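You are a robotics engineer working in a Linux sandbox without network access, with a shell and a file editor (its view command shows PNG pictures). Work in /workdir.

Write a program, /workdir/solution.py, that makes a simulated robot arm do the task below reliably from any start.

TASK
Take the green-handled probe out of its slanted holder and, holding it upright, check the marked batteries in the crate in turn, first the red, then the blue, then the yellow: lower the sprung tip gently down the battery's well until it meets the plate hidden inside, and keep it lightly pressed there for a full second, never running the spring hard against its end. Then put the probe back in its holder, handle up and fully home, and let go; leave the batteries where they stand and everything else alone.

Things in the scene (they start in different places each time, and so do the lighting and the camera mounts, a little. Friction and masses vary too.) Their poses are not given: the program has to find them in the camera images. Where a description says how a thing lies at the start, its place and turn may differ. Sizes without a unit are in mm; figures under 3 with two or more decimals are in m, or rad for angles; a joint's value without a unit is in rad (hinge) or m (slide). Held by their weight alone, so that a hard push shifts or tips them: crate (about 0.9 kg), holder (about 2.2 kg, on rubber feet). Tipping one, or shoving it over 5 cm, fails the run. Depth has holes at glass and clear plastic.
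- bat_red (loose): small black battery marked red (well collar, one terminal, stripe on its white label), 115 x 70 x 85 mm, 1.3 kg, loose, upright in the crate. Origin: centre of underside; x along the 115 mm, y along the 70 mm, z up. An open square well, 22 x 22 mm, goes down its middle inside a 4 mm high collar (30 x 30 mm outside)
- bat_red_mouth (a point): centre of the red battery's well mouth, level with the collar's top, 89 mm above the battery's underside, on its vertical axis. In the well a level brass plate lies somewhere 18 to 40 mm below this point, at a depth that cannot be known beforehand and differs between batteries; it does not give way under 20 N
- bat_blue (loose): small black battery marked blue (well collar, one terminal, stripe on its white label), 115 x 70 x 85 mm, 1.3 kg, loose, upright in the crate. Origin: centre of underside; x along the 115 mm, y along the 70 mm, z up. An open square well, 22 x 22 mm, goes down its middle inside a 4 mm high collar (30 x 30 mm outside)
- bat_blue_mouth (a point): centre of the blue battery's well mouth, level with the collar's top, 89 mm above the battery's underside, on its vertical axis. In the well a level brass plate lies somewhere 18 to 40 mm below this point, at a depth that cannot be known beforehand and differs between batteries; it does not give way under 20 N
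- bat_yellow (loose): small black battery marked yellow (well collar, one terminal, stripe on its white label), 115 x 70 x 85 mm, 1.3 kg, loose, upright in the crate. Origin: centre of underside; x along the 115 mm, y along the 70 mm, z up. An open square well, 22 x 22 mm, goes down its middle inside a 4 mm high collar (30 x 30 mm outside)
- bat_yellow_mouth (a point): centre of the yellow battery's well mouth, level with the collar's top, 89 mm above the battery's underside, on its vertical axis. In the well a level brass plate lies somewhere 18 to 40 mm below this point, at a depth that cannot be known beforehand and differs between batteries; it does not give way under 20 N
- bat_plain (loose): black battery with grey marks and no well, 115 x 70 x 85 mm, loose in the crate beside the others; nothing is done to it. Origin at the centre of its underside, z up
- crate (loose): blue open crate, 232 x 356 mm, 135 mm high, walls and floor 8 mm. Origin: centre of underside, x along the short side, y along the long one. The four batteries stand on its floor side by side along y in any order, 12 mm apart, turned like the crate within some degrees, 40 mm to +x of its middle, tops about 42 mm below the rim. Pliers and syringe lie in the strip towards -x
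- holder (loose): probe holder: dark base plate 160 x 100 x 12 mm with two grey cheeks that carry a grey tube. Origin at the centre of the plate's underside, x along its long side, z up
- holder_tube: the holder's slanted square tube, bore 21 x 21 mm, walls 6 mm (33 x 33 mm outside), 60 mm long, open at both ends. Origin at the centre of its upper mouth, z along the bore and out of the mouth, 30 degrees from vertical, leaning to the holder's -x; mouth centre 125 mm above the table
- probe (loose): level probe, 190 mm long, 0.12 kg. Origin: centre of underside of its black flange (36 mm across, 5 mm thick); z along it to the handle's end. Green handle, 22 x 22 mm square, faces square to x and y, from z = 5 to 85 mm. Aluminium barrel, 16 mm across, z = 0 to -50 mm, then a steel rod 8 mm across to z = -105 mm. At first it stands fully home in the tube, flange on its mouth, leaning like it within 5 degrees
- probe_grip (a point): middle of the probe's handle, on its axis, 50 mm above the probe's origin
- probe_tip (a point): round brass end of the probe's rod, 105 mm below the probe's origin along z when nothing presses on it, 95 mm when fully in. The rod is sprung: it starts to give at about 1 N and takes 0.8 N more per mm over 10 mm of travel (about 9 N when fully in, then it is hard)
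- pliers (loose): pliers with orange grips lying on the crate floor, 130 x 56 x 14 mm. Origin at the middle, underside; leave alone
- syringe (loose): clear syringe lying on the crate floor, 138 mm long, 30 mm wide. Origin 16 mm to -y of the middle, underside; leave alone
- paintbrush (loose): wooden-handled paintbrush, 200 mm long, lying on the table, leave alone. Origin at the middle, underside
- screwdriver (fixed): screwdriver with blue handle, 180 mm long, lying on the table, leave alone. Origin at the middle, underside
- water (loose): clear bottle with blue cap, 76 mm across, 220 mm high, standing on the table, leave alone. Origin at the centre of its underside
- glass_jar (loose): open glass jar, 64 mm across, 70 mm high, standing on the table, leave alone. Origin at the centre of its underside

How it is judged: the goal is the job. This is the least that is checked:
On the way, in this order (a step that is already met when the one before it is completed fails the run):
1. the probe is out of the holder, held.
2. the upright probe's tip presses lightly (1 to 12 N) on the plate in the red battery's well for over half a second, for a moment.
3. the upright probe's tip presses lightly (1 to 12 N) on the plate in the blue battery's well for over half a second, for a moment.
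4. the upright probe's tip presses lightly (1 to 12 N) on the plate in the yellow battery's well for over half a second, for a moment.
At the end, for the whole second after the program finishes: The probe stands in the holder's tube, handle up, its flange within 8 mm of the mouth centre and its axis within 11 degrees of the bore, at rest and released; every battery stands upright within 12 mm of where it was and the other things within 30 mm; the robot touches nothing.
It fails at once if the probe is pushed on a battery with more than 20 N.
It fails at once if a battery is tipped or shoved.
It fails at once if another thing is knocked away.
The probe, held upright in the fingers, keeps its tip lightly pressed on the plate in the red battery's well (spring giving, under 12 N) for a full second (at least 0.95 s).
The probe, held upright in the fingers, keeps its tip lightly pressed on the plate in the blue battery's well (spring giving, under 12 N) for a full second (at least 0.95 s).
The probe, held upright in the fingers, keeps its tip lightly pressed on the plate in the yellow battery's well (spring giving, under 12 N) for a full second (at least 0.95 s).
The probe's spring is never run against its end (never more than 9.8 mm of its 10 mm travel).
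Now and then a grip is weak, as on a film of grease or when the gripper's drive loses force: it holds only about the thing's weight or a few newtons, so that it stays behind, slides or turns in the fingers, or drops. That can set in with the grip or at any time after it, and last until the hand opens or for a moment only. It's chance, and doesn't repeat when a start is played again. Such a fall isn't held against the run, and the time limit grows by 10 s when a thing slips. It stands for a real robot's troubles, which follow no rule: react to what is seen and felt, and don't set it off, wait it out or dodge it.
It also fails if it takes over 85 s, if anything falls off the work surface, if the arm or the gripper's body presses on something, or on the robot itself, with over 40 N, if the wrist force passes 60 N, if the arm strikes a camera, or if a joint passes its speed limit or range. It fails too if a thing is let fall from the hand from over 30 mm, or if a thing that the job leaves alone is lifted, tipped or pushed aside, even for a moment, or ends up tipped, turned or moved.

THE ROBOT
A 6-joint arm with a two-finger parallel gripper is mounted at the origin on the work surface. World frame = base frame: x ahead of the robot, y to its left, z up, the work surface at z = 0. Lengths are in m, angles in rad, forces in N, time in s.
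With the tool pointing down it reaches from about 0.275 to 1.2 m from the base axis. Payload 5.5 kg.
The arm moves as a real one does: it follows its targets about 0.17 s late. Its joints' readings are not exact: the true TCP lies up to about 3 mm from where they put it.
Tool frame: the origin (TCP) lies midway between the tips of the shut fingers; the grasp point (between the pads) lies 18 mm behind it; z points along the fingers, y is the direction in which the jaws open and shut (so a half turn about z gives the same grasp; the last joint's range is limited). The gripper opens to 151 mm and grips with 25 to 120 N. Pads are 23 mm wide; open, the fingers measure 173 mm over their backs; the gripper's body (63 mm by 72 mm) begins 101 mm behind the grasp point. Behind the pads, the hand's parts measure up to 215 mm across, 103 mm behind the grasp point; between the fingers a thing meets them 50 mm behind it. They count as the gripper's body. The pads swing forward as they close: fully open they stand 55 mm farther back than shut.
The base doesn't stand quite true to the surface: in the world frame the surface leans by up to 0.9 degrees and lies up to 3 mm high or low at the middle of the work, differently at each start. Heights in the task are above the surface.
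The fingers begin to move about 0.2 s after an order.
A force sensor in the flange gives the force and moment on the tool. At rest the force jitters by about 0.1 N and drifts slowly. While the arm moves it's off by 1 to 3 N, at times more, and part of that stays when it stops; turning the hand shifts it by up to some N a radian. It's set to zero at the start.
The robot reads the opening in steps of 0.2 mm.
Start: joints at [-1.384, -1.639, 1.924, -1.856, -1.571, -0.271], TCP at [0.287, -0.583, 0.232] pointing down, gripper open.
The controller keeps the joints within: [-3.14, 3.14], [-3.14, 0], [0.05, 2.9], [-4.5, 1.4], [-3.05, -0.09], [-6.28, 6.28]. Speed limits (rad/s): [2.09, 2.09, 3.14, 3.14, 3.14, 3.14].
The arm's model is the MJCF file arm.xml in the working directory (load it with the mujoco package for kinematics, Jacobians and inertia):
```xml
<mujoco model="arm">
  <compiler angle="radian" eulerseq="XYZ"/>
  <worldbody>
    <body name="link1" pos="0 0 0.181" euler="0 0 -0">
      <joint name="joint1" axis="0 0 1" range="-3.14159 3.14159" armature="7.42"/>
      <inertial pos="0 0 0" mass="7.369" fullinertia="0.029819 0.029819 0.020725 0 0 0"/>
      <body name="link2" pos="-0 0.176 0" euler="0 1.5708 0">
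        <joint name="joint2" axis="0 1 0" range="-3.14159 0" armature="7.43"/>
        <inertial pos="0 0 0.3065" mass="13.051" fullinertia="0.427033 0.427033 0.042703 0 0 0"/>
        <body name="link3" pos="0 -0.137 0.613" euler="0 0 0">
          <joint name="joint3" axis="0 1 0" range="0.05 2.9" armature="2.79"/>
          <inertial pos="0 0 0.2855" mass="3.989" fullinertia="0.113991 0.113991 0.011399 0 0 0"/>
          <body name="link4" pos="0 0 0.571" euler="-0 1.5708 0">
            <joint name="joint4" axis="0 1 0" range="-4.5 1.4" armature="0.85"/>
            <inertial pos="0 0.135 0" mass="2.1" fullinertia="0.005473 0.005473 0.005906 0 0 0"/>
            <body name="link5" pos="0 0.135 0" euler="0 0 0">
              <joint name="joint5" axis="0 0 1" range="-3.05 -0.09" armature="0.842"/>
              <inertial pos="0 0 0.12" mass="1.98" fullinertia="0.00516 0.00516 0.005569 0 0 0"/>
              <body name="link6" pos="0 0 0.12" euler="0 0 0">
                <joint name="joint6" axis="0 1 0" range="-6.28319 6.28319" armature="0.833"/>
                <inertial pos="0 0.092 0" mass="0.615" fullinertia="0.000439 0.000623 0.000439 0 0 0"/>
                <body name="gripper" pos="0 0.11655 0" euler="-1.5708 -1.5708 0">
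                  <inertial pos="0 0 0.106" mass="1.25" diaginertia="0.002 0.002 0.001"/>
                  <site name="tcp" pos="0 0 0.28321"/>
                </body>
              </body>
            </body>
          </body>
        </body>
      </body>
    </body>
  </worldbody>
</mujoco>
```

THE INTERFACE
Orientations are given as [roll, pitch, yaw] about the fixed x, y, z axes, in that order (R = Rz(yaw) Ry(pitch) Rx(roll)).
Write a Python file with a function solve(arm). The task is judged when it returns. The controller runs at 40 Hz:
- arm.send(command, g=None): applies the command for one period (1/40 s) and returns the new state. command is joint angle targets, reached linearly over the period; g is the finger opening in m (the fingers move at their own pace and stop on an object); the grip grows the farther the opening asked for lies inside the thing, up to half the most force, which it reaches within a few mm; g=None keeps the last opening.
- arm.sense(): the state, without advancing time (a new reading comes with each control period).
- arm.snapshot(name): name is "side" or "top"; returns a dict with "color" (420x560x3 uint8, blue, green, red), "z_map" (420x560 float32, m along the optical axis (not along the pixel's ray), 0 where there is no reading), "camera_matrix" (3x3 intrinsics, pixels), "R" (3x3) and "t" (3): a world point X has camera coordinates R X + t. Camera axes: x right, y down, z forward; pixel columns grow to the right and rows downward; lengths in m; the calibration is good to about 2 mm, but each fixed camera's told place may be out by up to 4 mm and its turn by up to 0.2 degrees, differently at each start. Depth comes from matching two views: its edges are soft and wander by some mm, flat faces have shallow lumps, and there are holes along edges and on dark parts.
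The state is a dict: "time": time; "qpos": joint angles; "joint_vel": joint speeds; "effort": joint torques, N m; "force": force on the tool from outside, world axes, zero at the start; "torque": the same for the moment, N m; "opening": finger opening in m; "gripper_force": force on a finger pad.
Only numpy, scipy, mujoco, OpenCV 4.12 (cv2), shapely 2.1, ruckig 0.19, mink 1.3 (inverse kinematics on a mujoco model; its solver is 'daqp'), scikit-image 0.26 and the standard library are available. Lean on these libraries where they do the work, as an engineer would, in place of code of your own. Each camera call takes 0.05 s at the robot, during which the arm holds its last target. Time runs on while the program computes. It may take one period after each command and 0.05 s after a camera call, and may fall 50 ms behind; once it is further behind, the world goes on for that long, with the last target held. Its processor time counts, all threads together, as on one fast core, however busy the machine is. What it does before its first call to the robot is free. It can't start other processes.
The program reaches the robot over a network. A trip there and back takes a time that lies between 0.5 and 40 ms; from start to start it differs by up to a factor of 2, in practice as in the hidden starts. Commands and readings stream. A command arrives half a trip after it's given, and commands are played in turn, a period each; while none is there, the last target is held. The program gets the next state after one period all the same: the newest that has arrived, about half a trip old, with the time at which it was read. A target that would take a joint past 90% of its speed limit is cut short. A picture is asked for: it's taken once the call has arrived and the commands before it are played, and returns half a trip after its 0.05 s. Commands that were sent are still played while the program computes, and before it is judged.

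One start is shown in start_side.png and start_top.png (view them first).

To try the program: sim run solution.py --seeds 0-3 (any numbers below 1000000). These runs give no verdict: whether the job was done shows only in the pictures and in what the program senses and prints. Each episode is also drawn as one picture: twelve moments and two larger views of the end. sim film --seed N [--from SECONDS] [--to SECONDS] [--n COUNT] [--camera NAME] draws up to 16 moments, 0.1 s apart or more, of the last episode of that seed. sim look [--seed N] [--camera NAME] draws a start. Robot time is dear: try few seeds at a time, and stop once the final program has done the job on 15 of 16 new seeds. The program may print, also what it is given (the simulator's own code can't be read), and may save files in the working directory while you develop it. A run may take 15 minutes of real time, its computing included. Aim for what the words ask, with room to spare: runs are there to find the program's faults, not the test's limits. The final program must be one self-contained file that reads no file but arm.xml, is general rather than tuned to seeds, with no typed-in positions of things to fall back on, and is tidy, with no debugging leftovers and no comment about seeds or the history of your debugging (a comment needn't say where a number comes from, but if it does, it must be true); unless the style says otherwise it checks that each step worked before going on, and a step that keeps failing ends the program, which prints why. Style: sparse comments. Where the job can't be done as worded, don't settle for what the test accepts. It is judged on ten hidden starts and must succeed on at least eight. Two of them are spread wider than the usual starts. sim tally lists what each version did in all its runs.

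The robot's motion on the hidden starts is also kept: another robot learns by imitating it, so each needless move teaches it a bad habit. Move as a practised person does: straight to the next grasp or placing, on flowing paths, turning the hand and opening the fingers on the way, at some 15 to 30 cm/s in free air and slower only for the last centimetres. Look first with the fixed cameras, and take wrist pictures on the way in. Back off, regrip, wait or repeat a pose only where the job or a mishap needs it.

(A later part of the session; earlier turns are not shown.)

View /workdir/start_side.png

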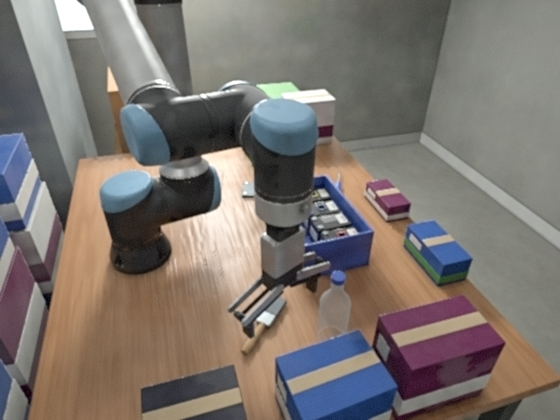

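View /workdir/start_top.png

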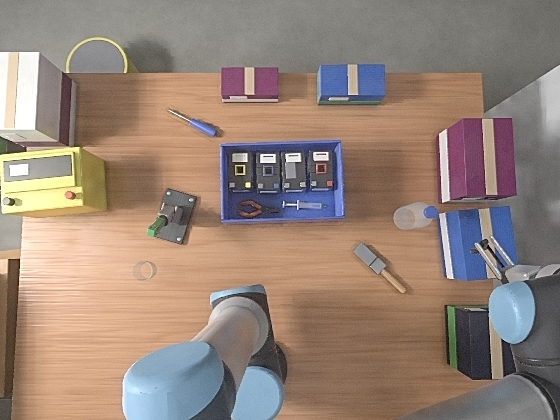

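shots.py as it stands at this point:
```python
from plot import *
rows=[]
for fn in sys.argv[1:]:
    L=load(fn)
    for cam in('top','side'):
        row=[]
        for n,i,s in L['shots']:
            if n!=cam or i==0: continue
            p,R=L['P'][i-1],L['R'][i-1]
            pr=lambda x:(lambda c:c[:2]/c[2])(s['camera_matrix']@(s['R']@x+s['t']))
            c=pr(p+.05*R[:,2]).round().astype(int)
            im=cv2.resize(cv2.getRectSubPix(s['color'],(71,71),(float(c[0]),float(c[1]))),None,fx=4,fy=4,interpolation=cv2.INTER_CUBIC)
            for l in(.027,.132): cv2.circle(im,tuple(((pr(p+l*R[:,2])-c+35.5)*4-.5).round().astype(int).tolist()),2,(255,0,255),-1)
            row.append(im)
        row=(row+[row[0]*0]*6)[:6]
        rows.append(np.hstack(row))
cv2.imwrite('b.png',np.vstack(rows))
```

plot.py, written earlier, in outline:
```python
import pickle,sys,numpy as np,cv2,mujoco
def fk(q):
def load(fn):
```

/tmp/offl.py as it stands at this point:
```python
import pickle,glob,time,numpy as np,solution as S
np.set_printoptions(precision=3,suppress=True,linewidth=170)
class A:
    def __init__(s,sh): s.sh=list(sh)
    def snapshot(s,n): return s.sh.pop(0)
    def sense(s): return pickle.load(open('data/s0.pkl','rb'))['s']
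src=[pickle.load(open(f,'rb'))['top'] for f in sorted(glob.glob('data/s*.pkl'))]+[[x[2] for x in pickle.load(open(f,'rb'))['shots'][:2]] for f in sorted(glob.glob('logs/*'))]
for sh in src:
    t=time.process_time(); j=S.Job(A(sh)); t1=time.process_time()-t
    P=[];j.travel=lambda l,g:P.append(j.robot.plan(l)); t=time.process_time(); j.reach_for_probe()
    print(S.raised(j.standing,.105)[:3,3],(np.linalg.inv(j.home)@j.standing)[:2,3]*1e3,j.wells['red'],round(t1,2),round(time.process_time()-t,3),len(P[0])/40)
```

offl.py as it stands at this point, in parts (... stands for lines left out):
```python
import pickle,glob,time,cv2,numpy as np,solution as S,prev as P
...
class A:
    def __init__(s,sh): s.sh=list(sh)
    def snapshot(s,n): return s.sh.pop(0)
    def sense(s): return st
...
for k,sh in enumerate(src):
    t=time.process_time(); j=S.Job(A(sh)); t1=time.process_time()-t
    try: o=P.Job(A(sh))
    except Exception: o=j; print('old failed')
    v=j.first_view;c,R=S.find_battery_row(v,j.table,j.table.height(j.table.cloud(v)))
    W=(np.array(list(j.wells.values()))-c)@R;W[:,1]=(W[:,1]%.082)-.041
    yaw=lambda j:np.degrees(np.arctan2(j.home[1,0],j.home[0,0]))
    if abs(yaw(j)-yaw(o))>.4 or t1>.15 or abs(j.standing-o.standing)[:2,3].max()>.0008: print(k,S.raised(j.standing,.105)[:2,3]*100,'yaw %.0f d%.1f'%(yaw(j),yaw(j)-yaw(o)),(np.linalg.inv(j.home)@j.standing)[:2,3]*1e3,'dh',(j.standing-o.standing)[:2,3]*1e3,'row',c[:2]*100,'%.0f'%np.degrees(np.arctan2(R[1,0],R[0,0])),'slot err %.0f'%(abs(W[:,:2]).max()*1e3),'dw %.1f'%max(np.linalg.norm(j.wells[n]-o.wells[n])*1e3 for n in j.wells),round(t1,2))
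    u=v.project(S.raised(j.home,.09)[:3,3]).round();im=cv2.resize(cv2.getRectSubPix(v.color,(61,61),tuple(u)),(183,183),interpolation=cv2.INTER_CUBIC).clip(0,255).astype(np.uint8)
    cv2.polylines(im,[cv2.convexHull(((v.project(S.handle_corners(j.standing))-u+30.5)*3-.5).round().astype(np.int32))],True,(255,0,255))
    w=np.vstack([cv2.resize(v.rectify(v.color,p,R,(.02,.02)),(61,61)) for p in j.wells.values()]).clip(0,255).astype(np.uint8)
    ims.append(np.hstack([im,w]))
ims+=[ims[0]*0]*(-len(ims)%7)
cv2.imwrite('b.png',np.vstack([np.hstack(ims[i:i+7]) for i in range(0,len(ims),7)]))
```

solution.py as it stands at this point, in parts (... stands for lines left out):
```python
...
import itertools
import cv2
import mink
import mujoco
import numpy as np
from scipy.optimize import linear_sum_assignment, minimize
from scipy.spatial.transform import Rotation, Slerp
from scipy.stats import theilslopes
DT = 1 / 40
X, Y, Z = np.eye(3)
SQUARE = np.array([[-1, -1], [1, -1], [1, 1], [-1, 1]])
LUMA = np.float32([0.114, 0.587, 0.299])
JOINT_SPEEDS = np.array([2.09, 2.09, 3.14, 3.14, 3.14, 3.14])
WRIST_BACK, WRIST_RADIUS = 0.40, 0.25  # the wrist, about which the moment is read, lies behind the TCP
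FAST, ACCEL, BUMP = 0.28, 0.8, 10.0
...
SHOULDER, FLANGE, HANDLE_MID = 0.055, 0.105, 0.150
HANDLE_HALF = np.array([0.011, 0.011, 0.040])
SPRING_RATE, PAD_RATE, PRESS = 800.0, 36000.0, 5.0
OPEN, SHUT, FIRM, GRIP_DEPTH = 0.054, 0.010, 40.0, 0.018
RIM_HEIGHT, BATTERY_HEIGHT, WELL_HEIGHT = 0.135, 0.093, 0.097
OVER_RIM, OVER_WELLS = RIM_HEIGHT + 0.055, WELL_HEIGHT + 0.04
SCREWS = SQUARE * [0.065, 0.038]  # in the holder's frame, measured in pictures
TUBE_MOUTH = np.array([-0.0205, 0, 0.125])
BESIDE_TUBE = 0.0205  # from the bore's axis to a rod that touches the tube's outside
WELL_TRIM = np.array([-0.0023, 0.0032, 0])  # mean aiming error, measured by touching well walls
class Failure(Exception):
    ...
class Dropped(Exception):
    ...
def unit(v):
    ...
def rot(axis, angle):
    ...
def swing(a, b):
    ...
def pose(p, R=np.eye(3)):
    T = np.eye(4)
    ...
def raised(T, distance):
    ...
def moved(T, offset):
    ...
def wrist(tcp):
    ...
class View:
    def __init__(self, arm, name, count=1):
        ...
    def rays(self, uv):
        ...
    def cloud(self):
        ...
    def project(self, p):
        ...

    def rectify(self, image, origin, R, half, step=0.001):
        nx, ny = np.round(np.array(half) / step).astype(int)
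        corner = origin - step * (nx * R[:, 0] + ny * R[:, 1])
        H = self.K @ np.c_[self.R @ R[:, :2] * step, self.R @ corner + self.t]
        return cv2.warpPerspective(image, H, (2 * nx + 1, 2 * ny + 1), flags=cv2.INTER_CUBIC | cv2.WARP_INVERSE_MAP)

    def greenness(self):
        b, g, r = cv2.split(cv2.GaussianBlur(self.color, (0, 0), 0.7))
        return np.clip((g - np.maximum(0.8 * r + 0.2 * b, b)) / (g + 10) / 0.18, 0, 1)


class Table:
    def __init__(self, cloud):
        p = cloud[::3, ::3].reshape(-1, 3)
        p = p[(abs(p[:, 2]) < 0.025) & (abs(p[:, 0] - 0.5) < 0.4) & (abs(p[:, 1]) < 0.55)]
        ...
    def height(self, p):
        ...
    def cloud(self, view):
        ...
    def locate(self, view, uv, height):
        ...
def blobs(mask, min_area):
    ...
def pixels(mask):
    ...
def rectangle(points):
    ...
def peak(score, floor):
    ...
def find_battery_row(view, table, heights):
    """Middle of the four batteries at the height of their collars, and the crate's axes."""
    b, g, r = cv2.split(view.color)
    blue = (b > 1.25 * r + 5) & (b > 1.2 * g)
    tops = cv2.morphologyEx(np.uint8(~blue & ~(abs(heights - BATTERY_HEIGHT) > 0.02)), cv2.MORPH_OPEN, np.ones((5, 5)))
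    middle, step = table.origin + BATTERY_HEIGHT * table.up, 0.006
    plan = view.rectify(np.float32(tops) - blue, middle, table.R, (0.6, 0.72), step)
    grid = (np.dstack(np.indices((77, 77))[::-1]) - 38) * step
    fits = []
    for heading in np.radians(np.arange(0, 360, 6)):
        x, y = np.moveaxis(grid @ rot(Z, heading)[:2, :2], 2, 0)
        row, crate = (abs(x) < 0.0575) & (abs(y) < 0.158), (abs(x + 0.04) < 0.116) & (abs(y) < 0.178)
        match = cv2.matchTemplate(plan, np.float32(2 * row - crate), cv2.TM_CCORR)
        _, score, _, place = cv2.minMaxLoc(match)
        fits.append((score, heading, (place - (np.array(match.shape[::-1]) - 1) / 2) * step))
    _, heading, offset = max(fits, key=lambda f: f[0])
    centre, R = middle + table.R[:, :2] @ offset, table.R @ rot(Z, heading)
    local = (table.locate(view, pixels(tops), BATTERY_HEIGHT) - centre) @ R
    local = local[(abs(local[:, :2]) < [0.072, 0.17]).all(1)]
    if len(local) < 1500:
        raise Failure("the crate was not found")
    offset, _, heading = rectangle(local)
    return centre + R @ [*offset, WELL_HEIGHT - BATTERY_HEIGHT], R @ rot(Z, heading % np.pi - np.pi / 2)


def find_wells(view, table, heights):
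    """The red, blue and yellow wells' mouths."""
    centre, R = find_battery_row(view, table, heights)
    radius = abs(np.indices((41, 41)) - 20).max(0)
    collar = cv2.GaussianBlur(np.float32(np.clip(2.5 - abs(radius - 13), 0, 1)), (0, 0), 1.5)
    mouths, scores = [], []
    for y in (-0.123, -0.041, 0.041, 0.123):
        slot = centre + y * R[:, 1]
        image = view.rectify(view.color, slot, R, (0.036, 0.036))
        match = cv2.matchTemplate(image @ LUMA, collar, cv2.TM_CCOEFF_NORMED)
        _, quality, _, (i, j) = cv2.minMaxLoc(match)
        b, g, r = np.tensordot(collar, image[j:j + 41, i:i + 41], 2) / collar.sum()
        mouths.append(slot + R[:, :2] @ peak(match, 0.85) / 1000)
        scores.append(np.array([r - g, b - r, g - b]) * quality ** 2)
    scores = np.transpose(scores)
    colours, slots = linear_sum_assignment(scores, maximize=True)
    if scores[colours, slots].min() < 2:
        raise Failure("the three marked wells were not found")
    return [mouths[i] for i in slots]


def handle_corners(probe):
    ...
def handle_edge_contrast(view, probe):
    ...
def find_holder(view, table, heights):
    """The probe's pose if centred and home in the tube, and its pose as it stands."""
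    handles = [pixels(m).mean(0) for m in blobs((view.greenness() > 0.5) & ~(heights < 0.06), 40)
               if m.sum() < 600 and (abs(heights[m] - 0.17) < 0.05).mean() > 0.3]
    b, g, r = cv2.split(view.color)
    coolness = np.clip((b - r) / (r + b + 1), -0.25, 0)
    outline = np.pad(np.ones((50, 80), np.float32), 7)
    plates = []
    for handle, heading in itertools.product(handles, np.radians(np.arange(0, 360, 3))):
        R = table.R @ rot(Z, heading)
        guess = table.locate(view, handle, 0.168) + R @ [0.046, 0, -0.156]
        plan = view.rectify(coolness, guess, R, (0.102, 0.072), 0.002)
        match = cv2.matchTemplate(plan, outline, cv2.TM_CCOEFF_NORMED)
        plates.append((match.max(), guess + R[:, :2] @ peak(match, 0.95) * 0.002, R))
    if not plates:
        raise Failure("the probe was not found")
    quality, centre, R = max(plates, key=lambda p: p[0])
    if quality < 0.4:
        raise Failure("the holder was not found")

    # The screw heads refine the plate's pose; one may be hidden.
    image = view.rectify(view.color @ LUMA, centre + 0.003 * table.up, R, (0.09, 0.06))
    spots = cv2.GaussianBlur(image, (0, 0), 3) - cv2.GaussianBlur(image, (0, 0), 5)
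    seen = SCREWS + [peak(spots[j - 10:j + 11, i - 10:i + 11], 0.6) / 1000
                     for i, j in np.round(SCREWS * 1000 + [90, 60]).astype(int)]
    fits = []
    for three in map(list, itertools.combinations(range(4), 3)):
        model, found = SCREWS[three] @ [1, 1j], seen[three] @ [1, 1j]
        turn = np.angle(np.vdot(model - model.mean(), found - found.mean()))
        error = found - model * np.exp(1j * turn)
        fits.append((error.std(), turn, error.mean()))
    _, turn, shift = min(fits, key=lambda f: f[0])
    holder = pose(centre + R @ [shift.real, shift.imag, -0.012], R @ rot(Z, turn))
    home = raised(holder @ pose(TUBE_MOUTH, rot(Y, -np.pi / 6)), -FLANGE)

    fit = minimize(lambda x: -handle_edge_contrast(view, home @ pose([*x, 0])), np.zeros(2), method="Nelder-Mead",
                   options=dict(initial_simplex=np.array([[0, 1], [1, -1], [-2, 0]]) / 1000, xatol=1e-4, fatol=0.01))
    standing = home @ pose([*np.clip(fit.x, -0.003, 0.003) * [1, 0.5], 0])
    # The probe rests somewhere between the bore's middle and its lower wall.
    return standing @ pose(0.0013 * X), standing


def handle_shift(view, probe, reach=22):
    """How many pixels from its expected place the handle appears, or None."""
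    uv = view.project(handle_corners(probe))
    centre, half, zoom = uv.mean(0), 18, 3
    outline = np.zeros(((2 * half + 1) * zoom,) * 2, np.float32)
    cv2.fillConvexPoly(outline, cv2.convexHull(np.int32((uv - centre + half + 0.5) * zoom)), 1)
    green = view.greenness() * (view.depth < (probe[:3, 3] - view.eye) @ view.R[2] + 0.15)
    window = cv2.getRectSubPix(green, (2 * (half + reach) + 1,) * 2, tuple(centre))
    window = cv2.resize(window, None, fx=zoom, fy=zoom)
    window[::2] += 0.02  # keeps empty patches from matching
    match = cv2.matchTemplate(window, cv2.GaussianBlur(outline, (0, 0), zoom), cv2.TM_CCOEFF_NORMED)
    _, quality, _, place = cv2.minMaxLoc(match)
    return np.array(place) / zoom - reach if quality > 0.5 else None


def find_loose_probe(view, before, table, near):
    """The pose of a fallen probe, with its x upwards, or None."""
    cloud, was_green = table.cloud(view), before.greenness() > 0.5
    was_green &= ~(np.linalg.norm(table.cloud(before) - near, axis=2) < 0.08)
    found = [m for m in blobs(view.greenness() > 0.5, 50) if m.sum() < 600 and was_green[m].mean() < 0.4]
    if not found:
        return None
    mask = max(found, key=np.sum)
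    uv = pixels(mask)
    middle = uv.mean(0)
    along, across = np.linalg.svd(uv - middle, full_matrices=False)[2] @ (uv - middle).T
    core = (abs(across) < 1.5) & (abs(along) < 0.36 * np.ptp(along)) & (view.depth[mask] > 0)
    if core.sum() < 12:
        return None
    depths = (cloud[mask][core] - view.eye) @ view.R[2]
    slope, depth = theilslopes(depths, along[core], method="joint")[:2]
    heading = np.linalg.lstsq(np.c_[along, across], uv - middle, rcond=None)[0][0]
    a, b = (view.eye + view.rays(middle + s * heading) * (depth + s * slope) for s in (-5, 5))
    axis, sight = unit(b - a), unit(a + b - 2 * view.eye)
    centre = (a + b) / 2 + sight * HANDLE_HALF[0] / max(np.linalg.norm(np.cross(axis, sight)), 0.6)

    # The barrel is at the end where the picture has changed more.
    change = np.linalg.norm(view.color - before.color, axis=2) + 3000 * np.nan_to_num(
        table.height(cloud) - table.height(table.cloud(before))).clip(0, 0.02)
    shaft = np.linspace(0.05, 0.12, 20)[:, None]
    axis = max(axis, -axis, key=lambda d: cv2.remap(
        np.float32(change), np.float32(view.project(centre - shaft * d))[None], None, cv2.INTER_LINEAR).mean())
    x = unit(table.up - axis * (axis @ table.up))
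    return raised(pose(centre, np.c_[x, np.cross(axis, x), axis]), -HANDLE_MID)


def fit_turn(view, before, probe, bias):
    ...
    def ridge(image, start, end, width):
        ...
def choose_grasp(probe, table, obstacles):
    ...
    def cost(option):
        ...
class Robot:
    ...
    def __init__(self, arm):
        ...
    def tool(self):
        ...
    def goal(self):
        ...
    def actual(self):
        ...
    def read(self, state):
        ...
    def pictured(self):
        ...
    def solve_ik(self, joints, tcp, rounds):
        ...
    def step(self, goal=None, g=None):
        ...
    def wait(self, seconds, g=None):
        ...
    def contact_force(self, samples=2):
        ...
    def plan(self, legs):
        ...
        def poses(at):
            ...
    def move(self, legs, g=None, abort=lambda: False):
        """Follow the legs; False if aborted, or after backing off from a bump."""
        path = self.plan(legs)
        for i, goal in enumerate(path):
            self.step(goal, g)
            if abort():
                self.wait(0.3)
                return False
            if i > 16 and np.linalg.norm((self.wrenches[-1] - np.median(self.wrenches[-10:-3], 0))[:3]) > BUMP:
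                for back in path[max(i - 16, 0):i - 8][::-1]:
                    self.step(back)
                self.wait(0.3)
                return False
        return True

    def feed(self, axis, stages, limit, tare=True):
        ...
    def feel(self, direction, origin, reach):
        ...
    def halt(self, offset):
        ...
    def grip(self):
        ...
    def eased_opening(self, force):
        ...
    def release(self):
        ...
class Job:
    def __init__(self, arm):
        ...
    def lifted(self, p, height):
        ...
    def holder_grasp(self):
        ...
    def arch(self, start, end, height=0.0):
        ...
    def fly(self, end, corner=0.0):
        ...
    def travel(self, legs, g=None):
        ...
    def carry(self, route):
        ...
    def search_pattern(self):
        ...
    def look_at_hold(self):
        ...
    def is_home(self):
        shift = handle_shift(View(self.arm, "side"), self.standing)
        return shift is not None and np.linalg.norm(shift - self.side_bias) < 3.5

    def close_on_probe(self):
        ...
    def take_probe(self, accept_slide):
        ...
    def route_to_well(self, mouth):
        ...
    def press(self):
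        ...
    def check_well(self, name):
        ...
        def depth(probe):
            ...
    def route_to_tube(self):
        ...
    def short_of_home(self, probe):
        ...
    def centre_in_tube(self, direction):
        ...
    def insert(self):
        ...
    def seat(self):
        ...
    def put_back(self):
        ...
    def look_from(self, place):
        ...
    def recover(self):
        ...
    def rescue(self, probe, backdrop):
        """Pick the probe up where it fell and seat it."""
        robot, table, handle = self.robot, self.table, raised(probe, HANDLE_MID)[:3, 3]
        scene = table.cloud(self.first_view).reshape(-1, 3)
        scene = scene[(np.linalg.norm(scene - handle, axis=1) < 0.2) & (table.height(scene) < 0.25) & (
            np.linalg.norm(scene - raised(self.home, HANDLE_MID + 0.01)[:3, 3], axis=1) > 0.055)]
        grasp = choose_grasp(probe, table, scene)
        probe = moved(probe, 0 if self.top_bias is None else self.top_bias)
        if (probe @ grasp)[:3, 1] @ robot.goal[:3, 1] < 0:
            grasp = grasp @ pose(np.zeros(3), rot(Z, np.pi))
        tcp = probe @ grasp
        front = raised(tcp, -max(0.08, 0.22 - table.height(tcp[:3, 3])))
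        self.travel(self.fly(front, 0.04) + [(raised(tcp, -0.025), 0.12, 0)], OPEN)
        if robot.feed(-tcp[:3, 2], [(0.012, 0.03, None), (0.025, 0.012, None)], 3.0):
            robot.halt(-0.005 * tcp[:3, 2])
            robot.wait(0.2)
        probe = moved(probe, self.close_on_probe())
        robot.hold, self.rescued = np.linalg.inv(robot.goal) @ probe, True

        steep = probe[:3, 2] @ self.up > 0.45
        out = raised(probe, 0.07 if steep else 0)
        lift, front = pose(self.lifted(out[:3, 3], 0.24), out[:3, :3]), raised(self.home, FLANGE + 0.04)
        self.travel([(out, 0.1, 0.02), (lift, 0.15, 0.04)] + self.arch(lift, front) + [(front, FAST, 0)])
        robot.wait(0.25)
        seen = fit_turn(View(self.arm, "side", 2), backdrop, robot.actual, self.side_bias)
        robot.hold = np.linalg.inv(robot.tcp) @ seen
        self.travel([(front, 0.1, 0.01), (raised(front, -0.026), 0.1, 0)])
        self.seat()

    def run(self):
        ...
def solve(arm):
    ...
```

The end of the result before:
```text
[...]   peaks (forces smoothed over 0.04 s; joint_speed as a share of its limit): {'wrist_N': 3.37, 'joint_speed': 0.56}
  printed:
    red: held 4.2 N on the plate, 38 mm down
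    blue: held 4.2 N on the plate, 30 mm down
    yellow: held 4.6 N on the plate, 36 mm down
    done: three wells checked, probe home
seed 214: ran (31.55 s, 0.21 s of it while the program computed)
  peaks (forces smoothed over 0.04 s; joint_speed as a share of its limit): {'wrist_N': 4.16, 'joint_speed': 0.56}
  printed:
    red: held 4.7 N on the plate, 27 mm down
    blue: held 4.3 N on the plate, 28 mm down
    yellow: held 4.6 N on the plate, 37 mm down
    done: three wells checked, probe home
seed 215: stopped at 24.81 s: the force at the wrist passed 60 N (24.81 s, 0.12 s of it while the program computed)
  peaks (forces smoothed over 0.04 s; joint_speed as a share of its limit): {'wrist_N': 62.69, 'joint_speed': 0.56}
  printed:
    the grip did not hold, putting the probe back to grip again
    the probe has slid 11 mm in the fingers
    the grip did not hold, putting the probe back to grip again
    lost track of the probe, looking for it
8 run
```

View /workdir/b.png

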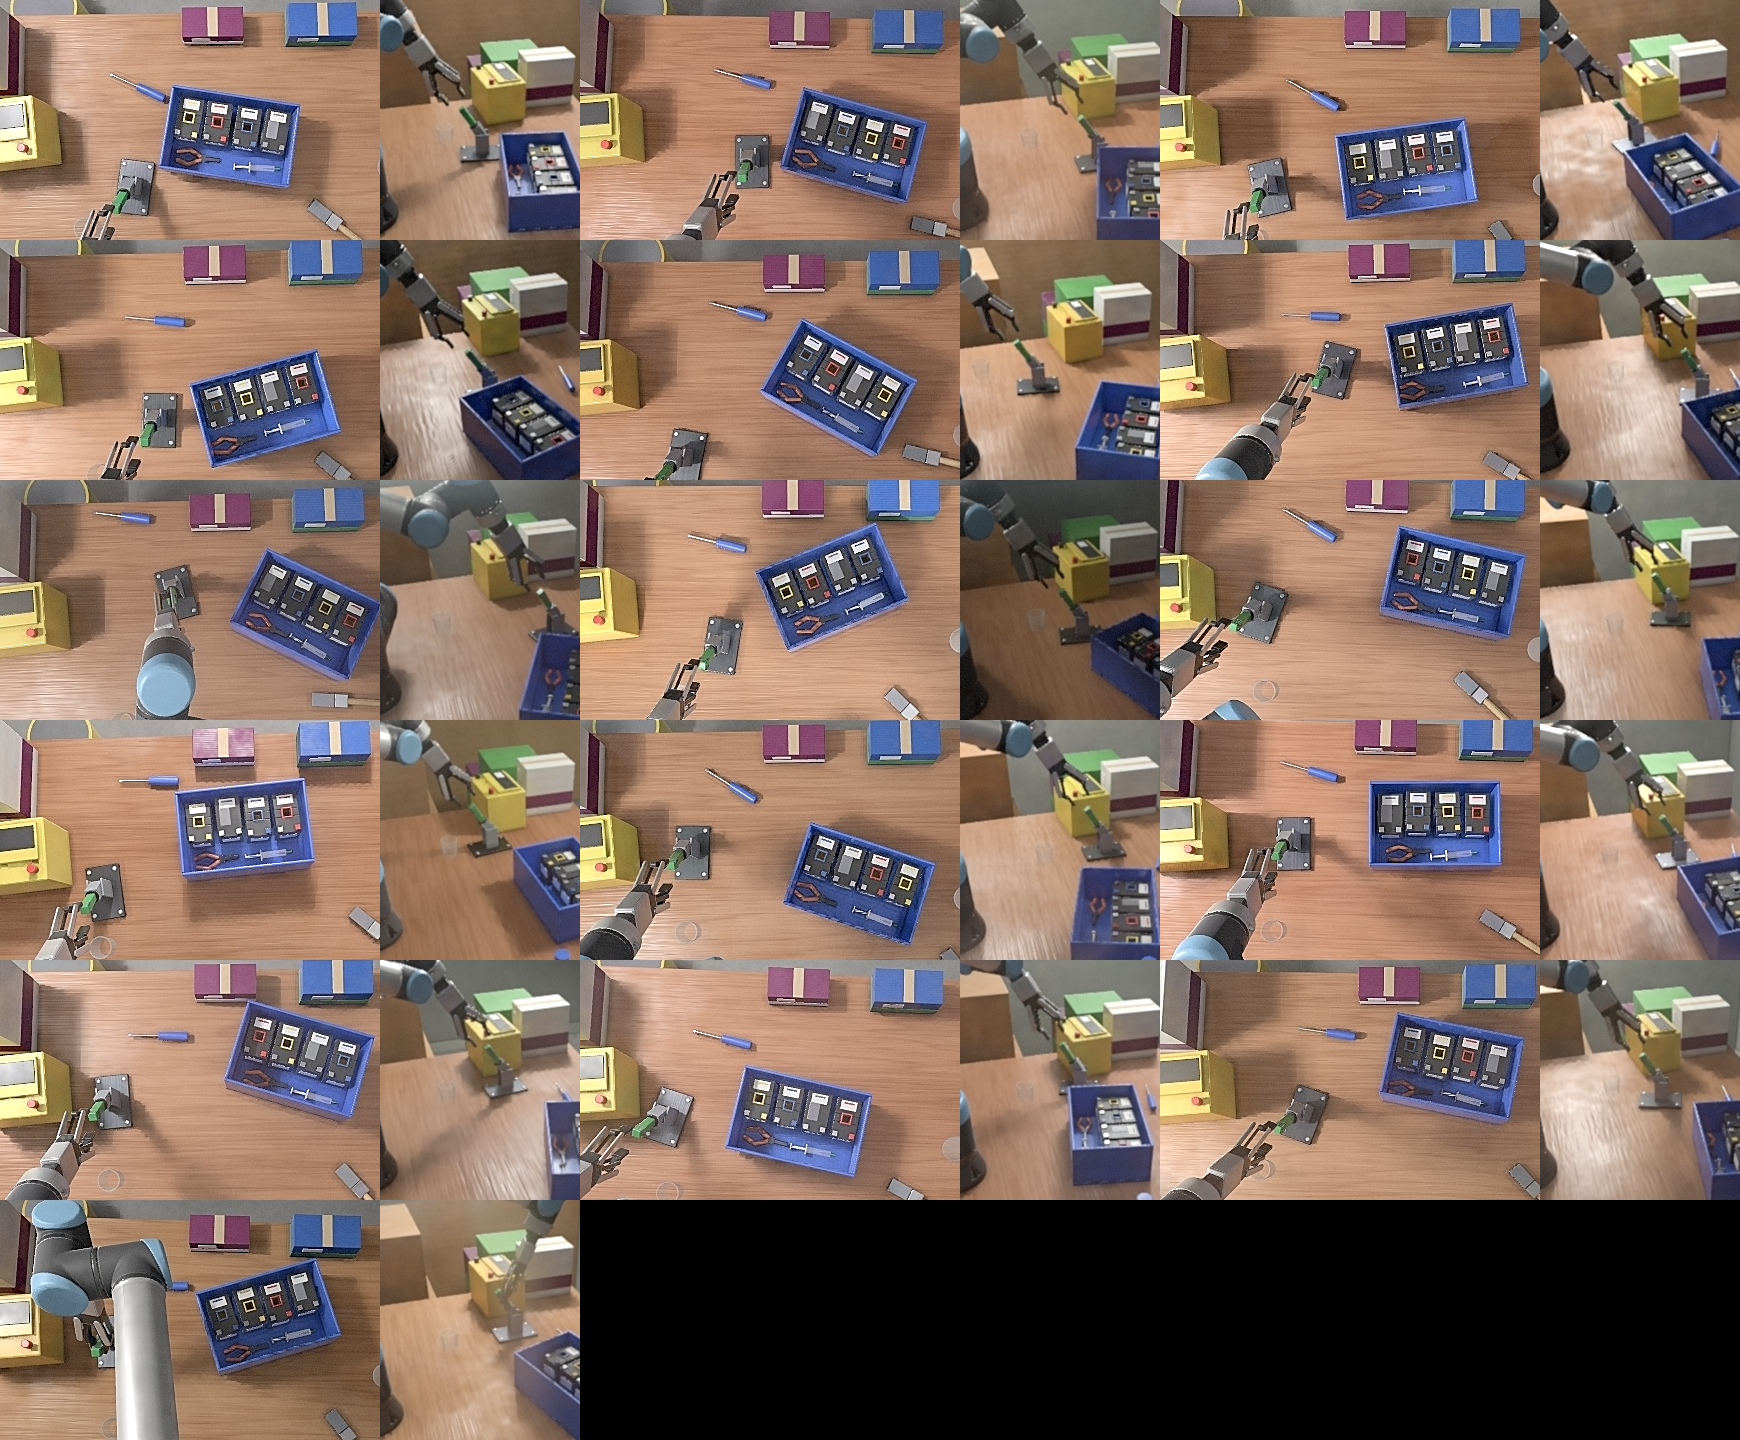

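```bash
cd /workdir; sim film --seed 215 --from 5 --to 24.8 --n 16 --camera side; cat solution.py harness.txt > dev.py; cp pics/part_*_215.png c.png; sim run dev.py --seeds 215; python shots.py logs/* 2>&1 | tail -1
```

View /workdir/c.png

```text
picture: /workdir/pics/part_1_215.png
seed 215: stopped at 38.58 s: the force at the wrist passed 60 N (38.58 s, 0.11 s of it while the program computed)
  peaks (forces smoothed over 0.04 s; joint_speed as a share of its limit): {'wrist_N': 60.93, 'joint_speed': 0.56}
  printed:
    red: held 5.0 N on the plate, 34 mm down
    blue: held 4.2 N on the plate, 24 mm down
    yellow: held 4.2 N on the plate, 37 mm down
    the probe has slid 10 mm in the fingers
    lost track of the probe, looking for it
    logs/550292_0.pkl
seed 215 drawn, picture: /workdir/pics/film_85_215.png
1 run
```

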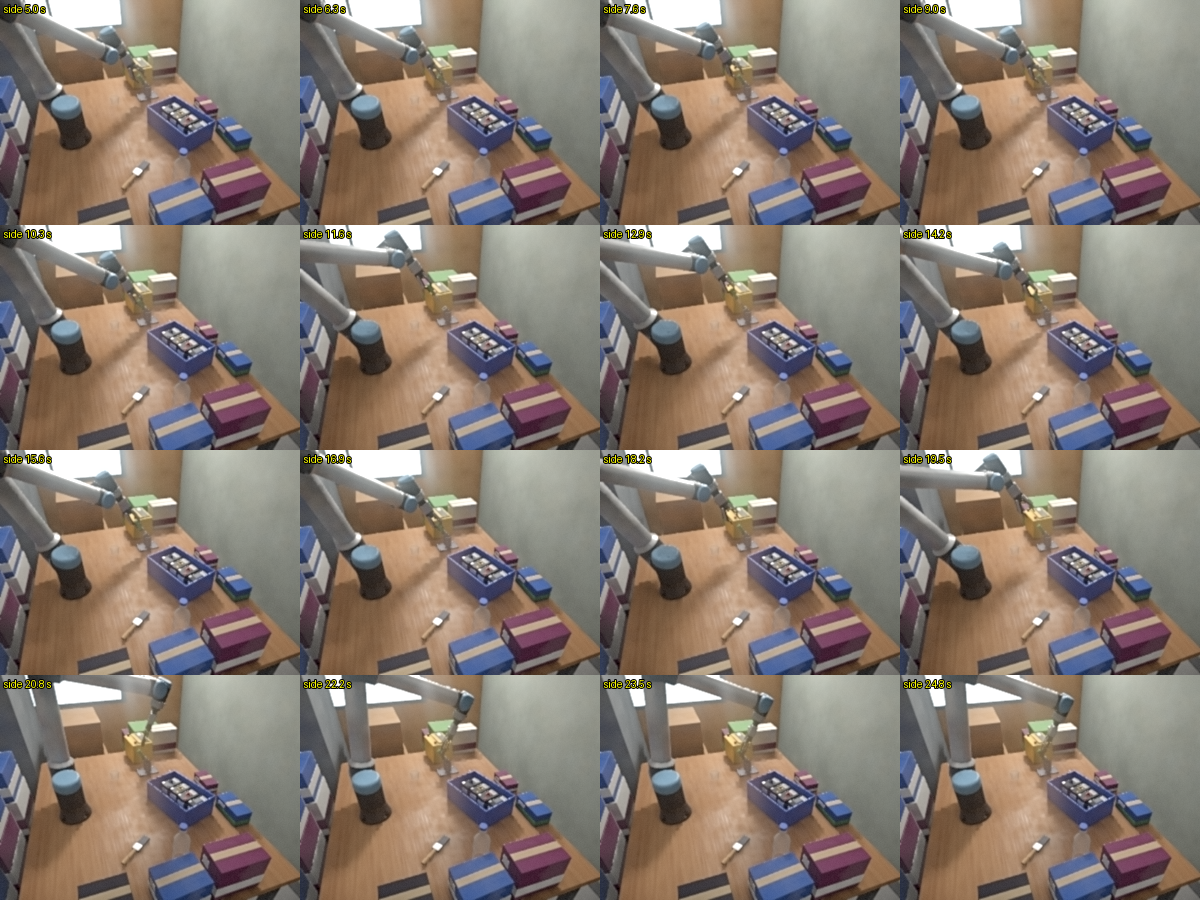

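```bash
cd /workdir; cat > hz.py <<'E'
from plot import *
import solution as S
class A:
    def __init__(s,x): s.x=list(x)
    def snapshot(s,n): return s.x.pop(0)
L=load(sys.argv[1]);r=[[],[],[],[]];print(L['meta']['bias'])
for n,i,s in L['shots'][2:]:
    v=S.View(A([s]),n);p,R=L['P'][i-1],L['R'][i-1];pr=S.pose(p+.132*R[:,2],R*[1,-1,-1]) if L['opening'][i-1]<.03 else L['meta']['standing']
    c=tuple(v.project(S.raised(pr,.15)[:3,3]));f=lambda im:cv2.resize(cv2.getRectSubPix(im,(51,51),c),(170,170))
    b,g,rr=cv2.split(v.color);G=lambda x:cv2.cvtColor(f(x),cv2.COLOR_GRAY2BGR)
    for k,x in enumerate([f(v.color),G(v.greenness()*255),G(128+4*(g-rr)),G(128+1000*(v.depth-(S.raised(pr,.15)[:3,3]-v.eye)@v.R[2])/3)]):r[k].append(x)
    print(n,L['T'][i-1],S.handle_shift(v,pr))
cv2.imwrite('b.png',np.vstack([np.hstack(x[:10]) for x in r]).clip(0,255).astype(np.uint8))
E
python hz.py logs/550292_0.pkl
```

View /workdir/b.png

```text
[ 0.         -2.66666667]
Traceback (most recent call last):
  File "/workdir/hz.py", line 11, in <module>
    for k,x in enumerate([f(v.color),G(v.greenness()*255),G(128+4*(g-rr)),G(128+1000*(v.depth-(S.raised(pr,.15)[:3,3]-v.eye)@v.R[2])/3)]):r[k].append(x)
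                                                                          ~^^^^^^^^^^^^^^^^^^^^^^^^^^^^^^^^^^^^^^^^^^^^^^^^^^^^^^^^^^^^
  File "/workdir/hz.py", line 10, in <lambda>
    b,g,rr=cv2.split(v.color);G=lambda x:cv2.cvtColor(f(x),cv2.COLOR_GRAY2BGR)
                                                      ~^^^
  File "/workdir/hz.py", line 9, in <lambda>
    c=tuple(v.project(S.raised(pr,.15)[:3,3]));f=lambda im:cv2.resize(cv2.getRectSubPix(im,(51,51),c),(170,170))
                                                                      ~~~~~~~~~~~~~~~~~^^^^^^^^^^^^^^
cv2.error: OpenCV(4.12.0) /io/opencv/modules/imgproc/src/samplers.cpp:420: error: (-210:Unsupported format or combination of formats) Unsupported combination of input and output formats in function 'getRectSubPix'
```

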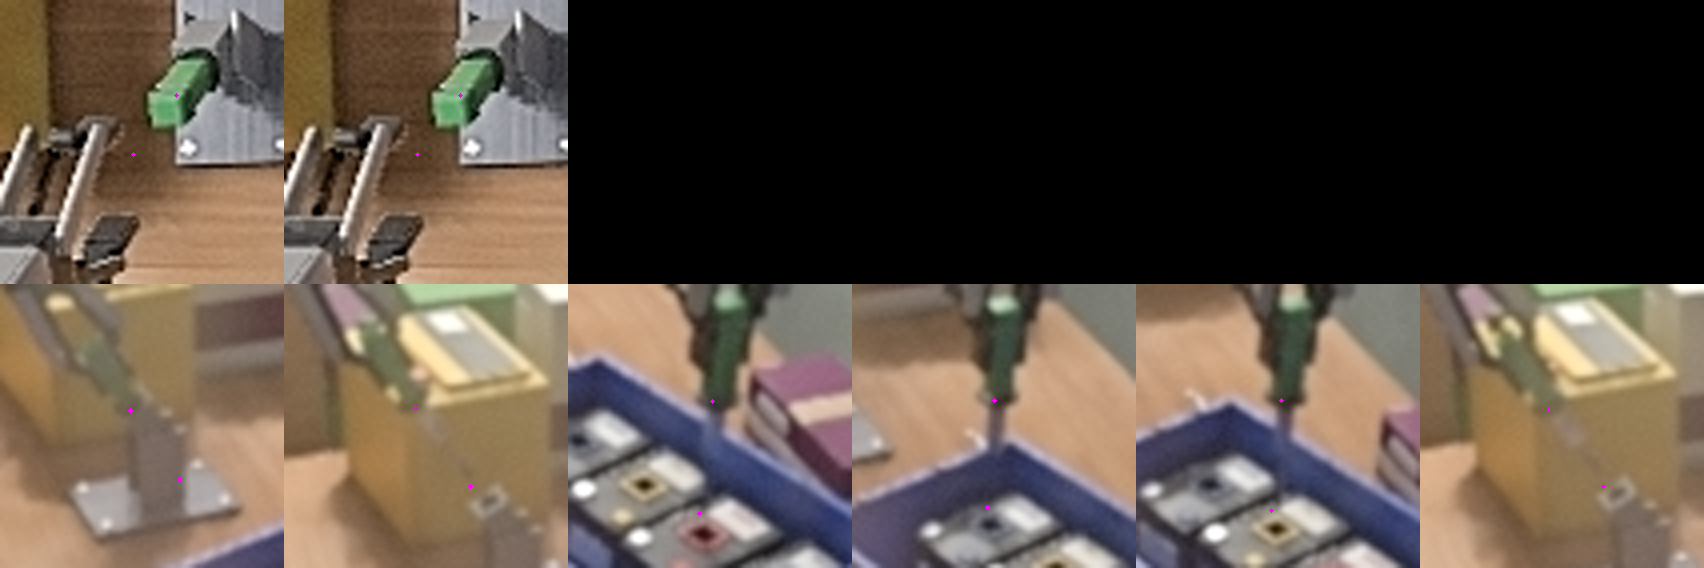

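```bash
cd /workdir; cp logs/550292_0.pkl old/; cat > ev.py <<'E'
from plot import *
import solution as S,glob
np.set_printoptions(precision=1,suppress=True,linewidth=190)
class A:
    def __init__(s,x): s.x=list(x)
    def snapshot(s,n): return s.x.pop(0)
data={}
for fn in sorted(glob.glob('old/*')):
    L=load(fn)
    if 'home' not in L['meta']: continue
    bad=np.r_[np.where((L['T']>L['T'][np.argmax(L['gripper_force']>50)])&(L['gripper_force']<5))[0],10**9][0]
    it=[]
    for n,i,s in L['shots'][2:]:
        if n!='side': continue
        if i>bad and not (L['opening'][i-1]>.05 and i==len(L['T']) and abs(L['P'][i-1]-L['meta']['home'][:3,3]).max()<.2): continue
        p,R=fk(L['qpos'][i-1]+.03*L['joint_vel'][i-1])
        if not it and R[:,2]@L['meta']['home'][:3,2]>-.99: break
        it.append((S.View(A([s]),n),S.pose(p+.132*R[:,2],R*[1,-1,-1]) if L['opening'][i-1]<.03 else L['meta']['standing']))
    k=fn.split('_')[0]
    if len(it)>len(data.get(k,[])): data[k]=it[:7]
def raw(v):
    b,g,r=cv2.split(cv2.GaussianBlur(v.color,(0,0),.7));return (g-np.maximum(.8*r+.2*b,b))/(g+10)
def top(x,k): return x-cv2.morphologyEx(x,cv2.MORPH_OPEN,cv2.getStructuringElement(cv2.MORPH_ELLIPSE,(k,k)))
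V={'cur':lambda v:np.clip(raw(v)/.18,0,1),'f.03':lambda v:np.clip((raw(v)+.03)/.18,0,1),'f.06':lambda v:np.clip((raw(v)+.06)/.2,0,1),'f.06s':lambda v:np.clip((raw(v)+.06)/.14,0,1),'f.1':lambda v:np.clip((raw(v)+.1)/.25,0,1),
 'th':lambda v:np.clip(top(np.maximum(raw(v),-.06),15)/.18,0,1)}
for name,f in V.items():
    S.View.greenness=f;E=[];no=0
    for k,it in data.items():
        sh=[S.handle_shift(v,p,7 if j==0 else 22) for j,(v,p) in enumerate(it)];e=[]
        for (v,p),s in zip(it[1:],sh[1:]):
            if s is None or sh[0] is None: no+=1;e.append(np.nan);continue
            x=v.project(np.array([S.raised(p,.15+d)[:3,3] for d in(0,-.01)]));d=(x[1]-x[0])/.01;e.append((s-sh[0])@d/(d@d)*1e3)
        E+=e
        if '550292' in k: z=np.array(e)
    E=np.array(E);print(name,len(E),'none',no,'mean %.1f sd %.1f'%(np.nanmean(E),np.nanstd(E)),np.sort(abs(E[np.isfinite(E)]))[-5:],z)
E
python ev.py; cat > haze.py <<'E'
import pickle,glob,cv2,numpy as np,solution as S
st=pickle.load(open('data/s0.pkl','rb'))['s']
class A:
    def __init__(s,sh): s.sh=list(sh)
    def snapshot(s,n): return s.sh.pop(0)
    def sense(s): return st
src=[pickle.load(open(f,'rb'))['top'][:2] for f in sorted(glob.glob('data/s*.pkl'))];rng=np.random.default_rng(0)
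ref=[S.Job(A(s)) for s in src]
for al in(.35,.5,.65):
  o=[];bad=[]
  for sh,r in zip(src,ref):
    h=[dict(s,color=np.clip((1-al)*s['color']+al*(.6*cv2.GaussianBlur(s['color'],(0,0),20)+.4*np.array([150,165,185]))+rng.normal(0,1.5,s['color'].shape),0,255).astype(np.uint8)) for s in sh]
    try:
        j=S.Job(A(h));o.append([np.linalg.norm((j.standing-r.standing)[:3,3]),max(np.linalg.norm(j.wells[n]-r.wells[n]) for n in j.wells)])
    except S.Failure as e: bad.append(str(e)[4:12])
  print(al,len(o),np.round(np.sort(o,0)[-3:].T*1e3,1).tolist() if o else'',{b:bad.count(b) for b in bad})
E
python haze.py
```

```text
cur 61 none 0 mean 1.0 sd 3.3 [ 6.1  6.3  6.3  6.6 10.3] [ 4.1 -3.3 -0.4  0.5 10.3]
f.03 61 none 0 mean 0.6 sd 3.3 [6.3 7.1 7.1 7.7 8.5] [ 1.1 -5.5 -2.8 -0.6  3.1]
f.06 61 none 0 mean 0.4 sd 3.3 [6.5 7.1 7.1 7.7 8.5] [-0.8 -6.5 -3.9 -1.7 -1.9]
f.06s 61 none 0 mean 0.3 sd 3.6 [6.6 7.1 7.6 8.3 9.8] [-0.8 -7.6 -3.9 -1.7 -1.9]
f.1 61 none 0 mean 0.5 sd 3.3 [6.3 7.  7.1 7.7 8.4] [ 0.3 -5.3 -3.9 -1.7 -1.9]
th 61 none 0 mean 0.6 sd 3.2 [6.9 7.1 7.2 7.2 7.7] [ 1.1 -2.1 -2.8 -1.8  0. ]
0.35 30 [[0.3, 0.3, 0.8], [0.1, 0.1, 0.2]] {'probe wa': 1, 'three ma': 1}
0.5 16 [[0.2, 0.2, 0.4], [0.1, 0.1, 0.1]] {'probe wa': 12, 'three ma': 4}
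0.65 0  {'three ma': 9, 'probe wa': 23}
```

```bash
cd /workdir; cp solution.py prev.py; python - <<'E'
s=open('solution.py').read()
def rep(a,b):
    global s
    assert a in s,a
    s=s.replace(a,b)
rep('''    def greenness(self):
        b, g, r = cv2.split(cv2.GaussianBlur(self.color, (0, 0), 0.7))
        return np.clip((g - np.maximum(0.8 * r + 0.2 * b, b)) / (g + 10) / 0.18, 0, 1)
''','''    def greenness(self, floor=0.0):
        b, g, r = cv2.split(cv2.GaussianBlur(self.color, (0, 0), 0.7))
        return np.clip((g - np.maximum(0.8 * r + 0.2 * b, b)) / (g + 10) / 0.18, floor, 1)

    def green_contrast(self):
        """How much greener narrow things are than what is around them, which survives haze."""
        disc = cv2.getStructuringElement(cv2.MORPH_ELLIPSE, (15, 15))
        return np.minimum(cv2.morphologyEx(self.greenness(-0.33), cv2.MORPH_TOPHAT, disc), 1)
''')
rep("    green = view.greenness() * (view.depth","    green = view.green_contrast() * (view.depth")
rep("blobs((view.greenness() > 0.5) & ~(heights < 0.06), 40)\n               if m.sum() < 600 and (abs(heights[m] - 0.17) < 0.05).mean() > 0.3]",
"blobs(green & ~(heights < 0.1), 30)\n               if m.sum() < 600 and (abs(heights[m] - 0.18) < 0.04).mean() > 0.3]")
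rep("    handles = [pixels(m)","    green = (view.green_contrast() > 0.25) & (view.greenness(-1) > np.clip(0.5 * view.green_contrast() - 0.3, None, 0.3))\n    handles = [pixels(m)")
rep("    blue = (b > 1.25 * r + 5) & (b > 1.2 * g)\n","    blue = (b > 1.1 * r + 2) & (b > 1.08 * g)\n")
rep("        b, g, r = np.tensordot(collar, image[j:j + 41, i:i + 41], 2) / collar.sum()","        b, g, r = np.tensordot(collar / collar.sum() - around / around.sum(), image[j:j + 41, i:i + 41], 2)")
rep("    mouths, scores = [], []","    around, mouths, scores = radius == 20, [], []")
rep("scores[colours, slots].min() < 2:","scores[colours, slots].min() < 0.5:")
rep('''        shift = handle_shift(View(self.arm, "side"), self.standing)
        return shift is not None and np.linalg.norm(shift - self.side_bias) < 3.5
''','''        """Whether either camera sees the handle where it first stood."""
        for name, usual in (("side", self.side_bias), ("top", handle_shift(self.first_view, self.standing, reach=7))):
            shift = handle_shift(View(self.arm, name), self.standing)
            if shift is not None and usual is not None and np.linalg.norm(shift - usual) < 3:
                return True
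        return False
''')
rep('''    x = unit(table.up - axis * (axis @ table.up))
''','''    if np.linalg.norm(centre - near) < 0.07 and axis @ table.up < -0.5:
        axis = -axis  # only the barrel fits the tube
    x = unit(table.up - axis * (axis @ table.up))
''')
rep("def find_loose_probe(view, before, table, near):","def find_loose_probe(view, before, table, at_home):")
rep("table.cloud(before) - near,","table.cloud(before) - at_home,");rep("centre - near)","centre - at_home)")
rep("            if i > 16 and np.linalg.norm(","            if i > 8 and np.linalg.norm(")
rep("self.travel([(out, 0.1, 0.02), (lift, 0.15, 0.04)]","self.travel([(out, 0.05, 0.02), (lift, 0.15, 0.04)]")
open('solution.py','w').write(s)
E
python haze.py; sed 's/^    if not plates:/    print(len(handles),end=",")\n&/; s/^    if scores\[colours, slots\].min()/    print("%.0f"%scores[colours,slots].min(),"%.0f"%np.delete(scores,slots,1).max(),end=" | ")\n&/' solution.py > /tmp/solution.py; sed -i 's/>.0008: print/>.0008 or max(np.linalg.norm(j.wells[n]-o.wells[n]) for n in j.wells)>.0005 or abs(W[:,:2]).max()>.009: print/' offl.py; cp offl.py prev.py /tmp; OMP_NUM_THREADS=1 python /tmp/offl.py
```

```text
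0.35 32 [[0.2, 0.3, 0.3], [0.1, 0.1, 0.2]] {}
0.5 32 [[0.5, 0.6, 0.9], [0.1, 0.1, 0.1]] {}
0.65 32 [[0.3, 0.4, 0.6], [0.1, 0.1, 0.1]] {}
6 0 | 5,0 [41.8 32.1] yaw 9 d0.0 [-1.3  0. ] dh [ 0. -0.] row [ 57.5 -23. ] -11 slot err 4 dw 0.1 0.36
10 0 | 3,1 [34.6 30.4] yaw -4 d0.0 [-1.3  0. ] dh [ 0. -0.] row [ 67.4 -11.7] -10 slot err 3 dw 0.1 0.24
8 0 | 5,2 [52.4 20.2] yaw -18 d-0.0 [-1.3  0. ] dh [-0. -0.] row [ 66.5 -22.9] -16 slot err 8 dw 0.1 0.35
8 0 | 5,3 [50.7 28.1] yaw -14 d0.0 [-1.3  0. ] dh [ 0.1 -0.1] row [50.1 -5.1] -4 slot err 2 dw 0.1 0.36
7 0 | 7,4 [44.7 33.6] yaw -13 d0.0 [-1.3  0. ] dh [-0.1  0. ] row [59.3  0.3] 21 slot err 3 dw 0.1 0.48
12 0 | 1,4 1 | 3,6 [54.8 21.2] yaw -7 d-0.0 [-1.3  0. ] dh [-0. -0.] row [ 56.9 -12.3] -16 slot err 7 dw 0.1 0.24
10 0 | 4,7 [50.5 20.9] yaw 13 d0.0 [-1.3 -0. ] dh [-0.  0.] row [ 53.5 -11.5] -26 slot err 5 dw 0.1 0.3
11 1 | 3,8 [49.5 25.6] yaw -20 d-0.0 [-1.3  0. ] dh [-0. -0.] row [ 61.  -16.8] 3 slot err 10 dw 0.1 0.24
9 0 | 5,9 [49.4 23.1] yaw -14 d-0.0 [-1.3 -0. ] dh [ 0.1 -0. ] row [ 48.7 -20.1] -10 slot err 5 dw 0.1 0.36
6 0 | 2,10 [59.2 20.8] yaw -13 d-0.0 [-1.3 -0. ] dh [ 0.1 -0. ] row [67.1 -8.8] 3 slot err 4 dw 0.1 0.18
10 0 | 4,11 [52.1 34.9] yaw -17 d0.0 [-1.3 -0. ] dh [-0.  0.] row [66.  -9.6] -21 slot err 4 dw 0.1 0.3
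10 0 | 2,12 [55.9 28.6] yaw 8 d-0.0 [-1.3  0. ] dh [ 0. -0.] row [ 62.4 -12.9] 4 slot err 2 dw 0.1 0.17
6 0 | 5,13 [45.  23.7] yaw -5 d0.0 [-1.3  0. ] dh [-0. -0.] row [ 55.4 -21.8] -30 slot err 6 dw 0.1 0.35
8 0 | 4,14 [56.6 13.1] yaw 17 d-0.0 [-1.3 -0. ] dh [ 0.1 -0. ] row [ 68.3 -16.2] 1 slot err 4 dw 0.1 0.3
9 0 | 2,15 [39.5 34.7] yaw 1 d0.0 [-1.3  0. ] dh [-0.1  0. ] row [ 66.3 -18.3] -22 slot err 6 dw 0.1 0.18
10 0 | 2,16 [53.1 34.5] yaw -5 d-0.0 [-1.3  0. ] dh [ 0. -0.] row [ 56.9 -10.7] 0 slot err 6 dw 0.1 0.18
11 0 | 4,17 [44.1 16. ] yaw 2 d-0.0 [-1.3 -0. ] dh [-0.  0.] row [ 66.1 -18. ] -12 slot err 7 dw 0.1 0.29
6 1 | 3,18 [41.6 21.8] yaw -4 d-0.0 [-1.3  0. ] dh [-0. -0.] row [ 53.4 -18.3] 4 slot err 3 dw 0.0 0.24
11 0 | 4,19 [52.  15.8] yaw 7 d-0.0 [-1.3  0. ] dh [0. 0.] row [ 64.8 -22.4] 8 slot err 5 dw 0.1 0.3
9 0 | 7,20 [48.6 28.4] yaw 7 d-0.0 [-1.3  0. ] dh [ 0. -0.] row [ 55.3 -17.7] -28 slot err 4 dw 0.0 0.48
5 0 | 6,21 [47.2 11.2] yaw 19 d-0.0 [-1.3  0. ] dh [0.  0.1] row [ 60.4 -27. ] -28 slot err 10 dw 0.1 0.43
11 0 | 7,22 [50.7 27.9] yaw -9 d0.0 [-1.3  0. ] dh [-0. -0.] row [ 58.6 -18. ] -29 slot err 3 dw 0.0 0.48
11 0 | 5,23 [55.8 22.4] yaw -5 d0.0 [-1.3  0. ] dh [ 0.1 -0.1] row [ 48.3 -16.9] -2 slot err 4 dw 0.1 0.35
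8 0 | 4,24 [41.3 18.7] yaw 16 d0.0 [-1.3 -0. ] dh [ 0.  -0.1] row [ 51.  -13.3] -28 slot err 4 dw 0.1 0.29
5 0 | 8,25 [47.2 28.7] yaw -9 d-0.0 [-1.3  0. ] dh [ 0. -0.] row [ 49.8 -15.3] -3 slot err 3 dw 0.1 0.54
8 0 | 5,26 [46.5 29.3] yaw 1 d-0.0 [-1.3  0. ] dh [ 0.  -0.1] row [ 60.6 -20.5] -12 slot err 6 dw 0.1 0.35
8 0 | 8,27 [53.3 32.1] yaw -4 d0.5 [-1.3  0. ] dh [0.1 0.1] row [64.1 -6.8] 10 slot err 4 dw 0.1 0.53
7 1 | 4,28 [42.3 25. ] yaw 16 d-0.0 [-1.3 -0. ] dh [0.1 0. ] row [ 56.7 -12.9] -3 slot err 3 dw 0.1 0.29
8 0 | 5,29 [52.2 38.7] yaw -4 d-0.0 [-1.3  0. ] dh [-0.  0.] row [58.5 -0.6] 19 slot err 4 dw 0.1 0.35
9 0 | 5,30 [46.3 20.3] yaw 20 d0.0 [-1.3  0. ] dh [ 0.  -0.1] row [ 52.8 -19.5] -27 slot err 4 dw 0.1 0.36
7 0 | 5,31 [55.3 30. ] yaw 1 d0.0 [-1.3  0. ] dh [-0.1  0. ] row [48.4 -8.3] -16 slot err 3 dw 0.1 0.36
14 0 | 4,32 [52.8 30.1] yaw -15 d-0.0 [-1.3  0. ] dh [-0.1  0.1] row [ 61.9 -20.2] -34 slot err 5 dw 0.1 0.31
8 0 | 4,33 [53.9 32.1] yaw 16 d0.0 [-1.3  0. ] dh [0. 0.] row [57.5 -7.9] -13 slot err 4 dw 0.1 0.31
9 0 | 2,34 [37.6 38.4] yaw -20 d-0.0 [-1.3  0. ] dh [ 0.3 -0.2] row [57.5 -3.5] -2 slot err 5 dw 0.1 0.18
6 0 | 3,35 [45.8 29.9] yaw -15 d0.0 [-1.3  0. ] dh [-0. -0.] row [ 56.4 -10.6] 9 slot err 6 dw 0.1 0.24
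4 1 | 1,8 1 | 2,37 [51.2 39.3] yaw 9 d0.0 [-1.3  0. ] dh [-0.  0.] row [52.6 -1.9] 1 slot err 3 dw 0.1 0.18
10 0 | 4,38 [56.4 32.3] yaw 13 d0.0 [-1.3 -0. ] dh [0. 0.] row [ 63.  -21.8] -20 slot err 2 dw 0.1 0.3
9 1 | 4,39 [51.5 15.6] yaw -5 d-0.0 [-1.3  0. ] dh [0. 0.] row [ 51.4 -15.7] -23 slot err 7 dw 0.1 0.31
```

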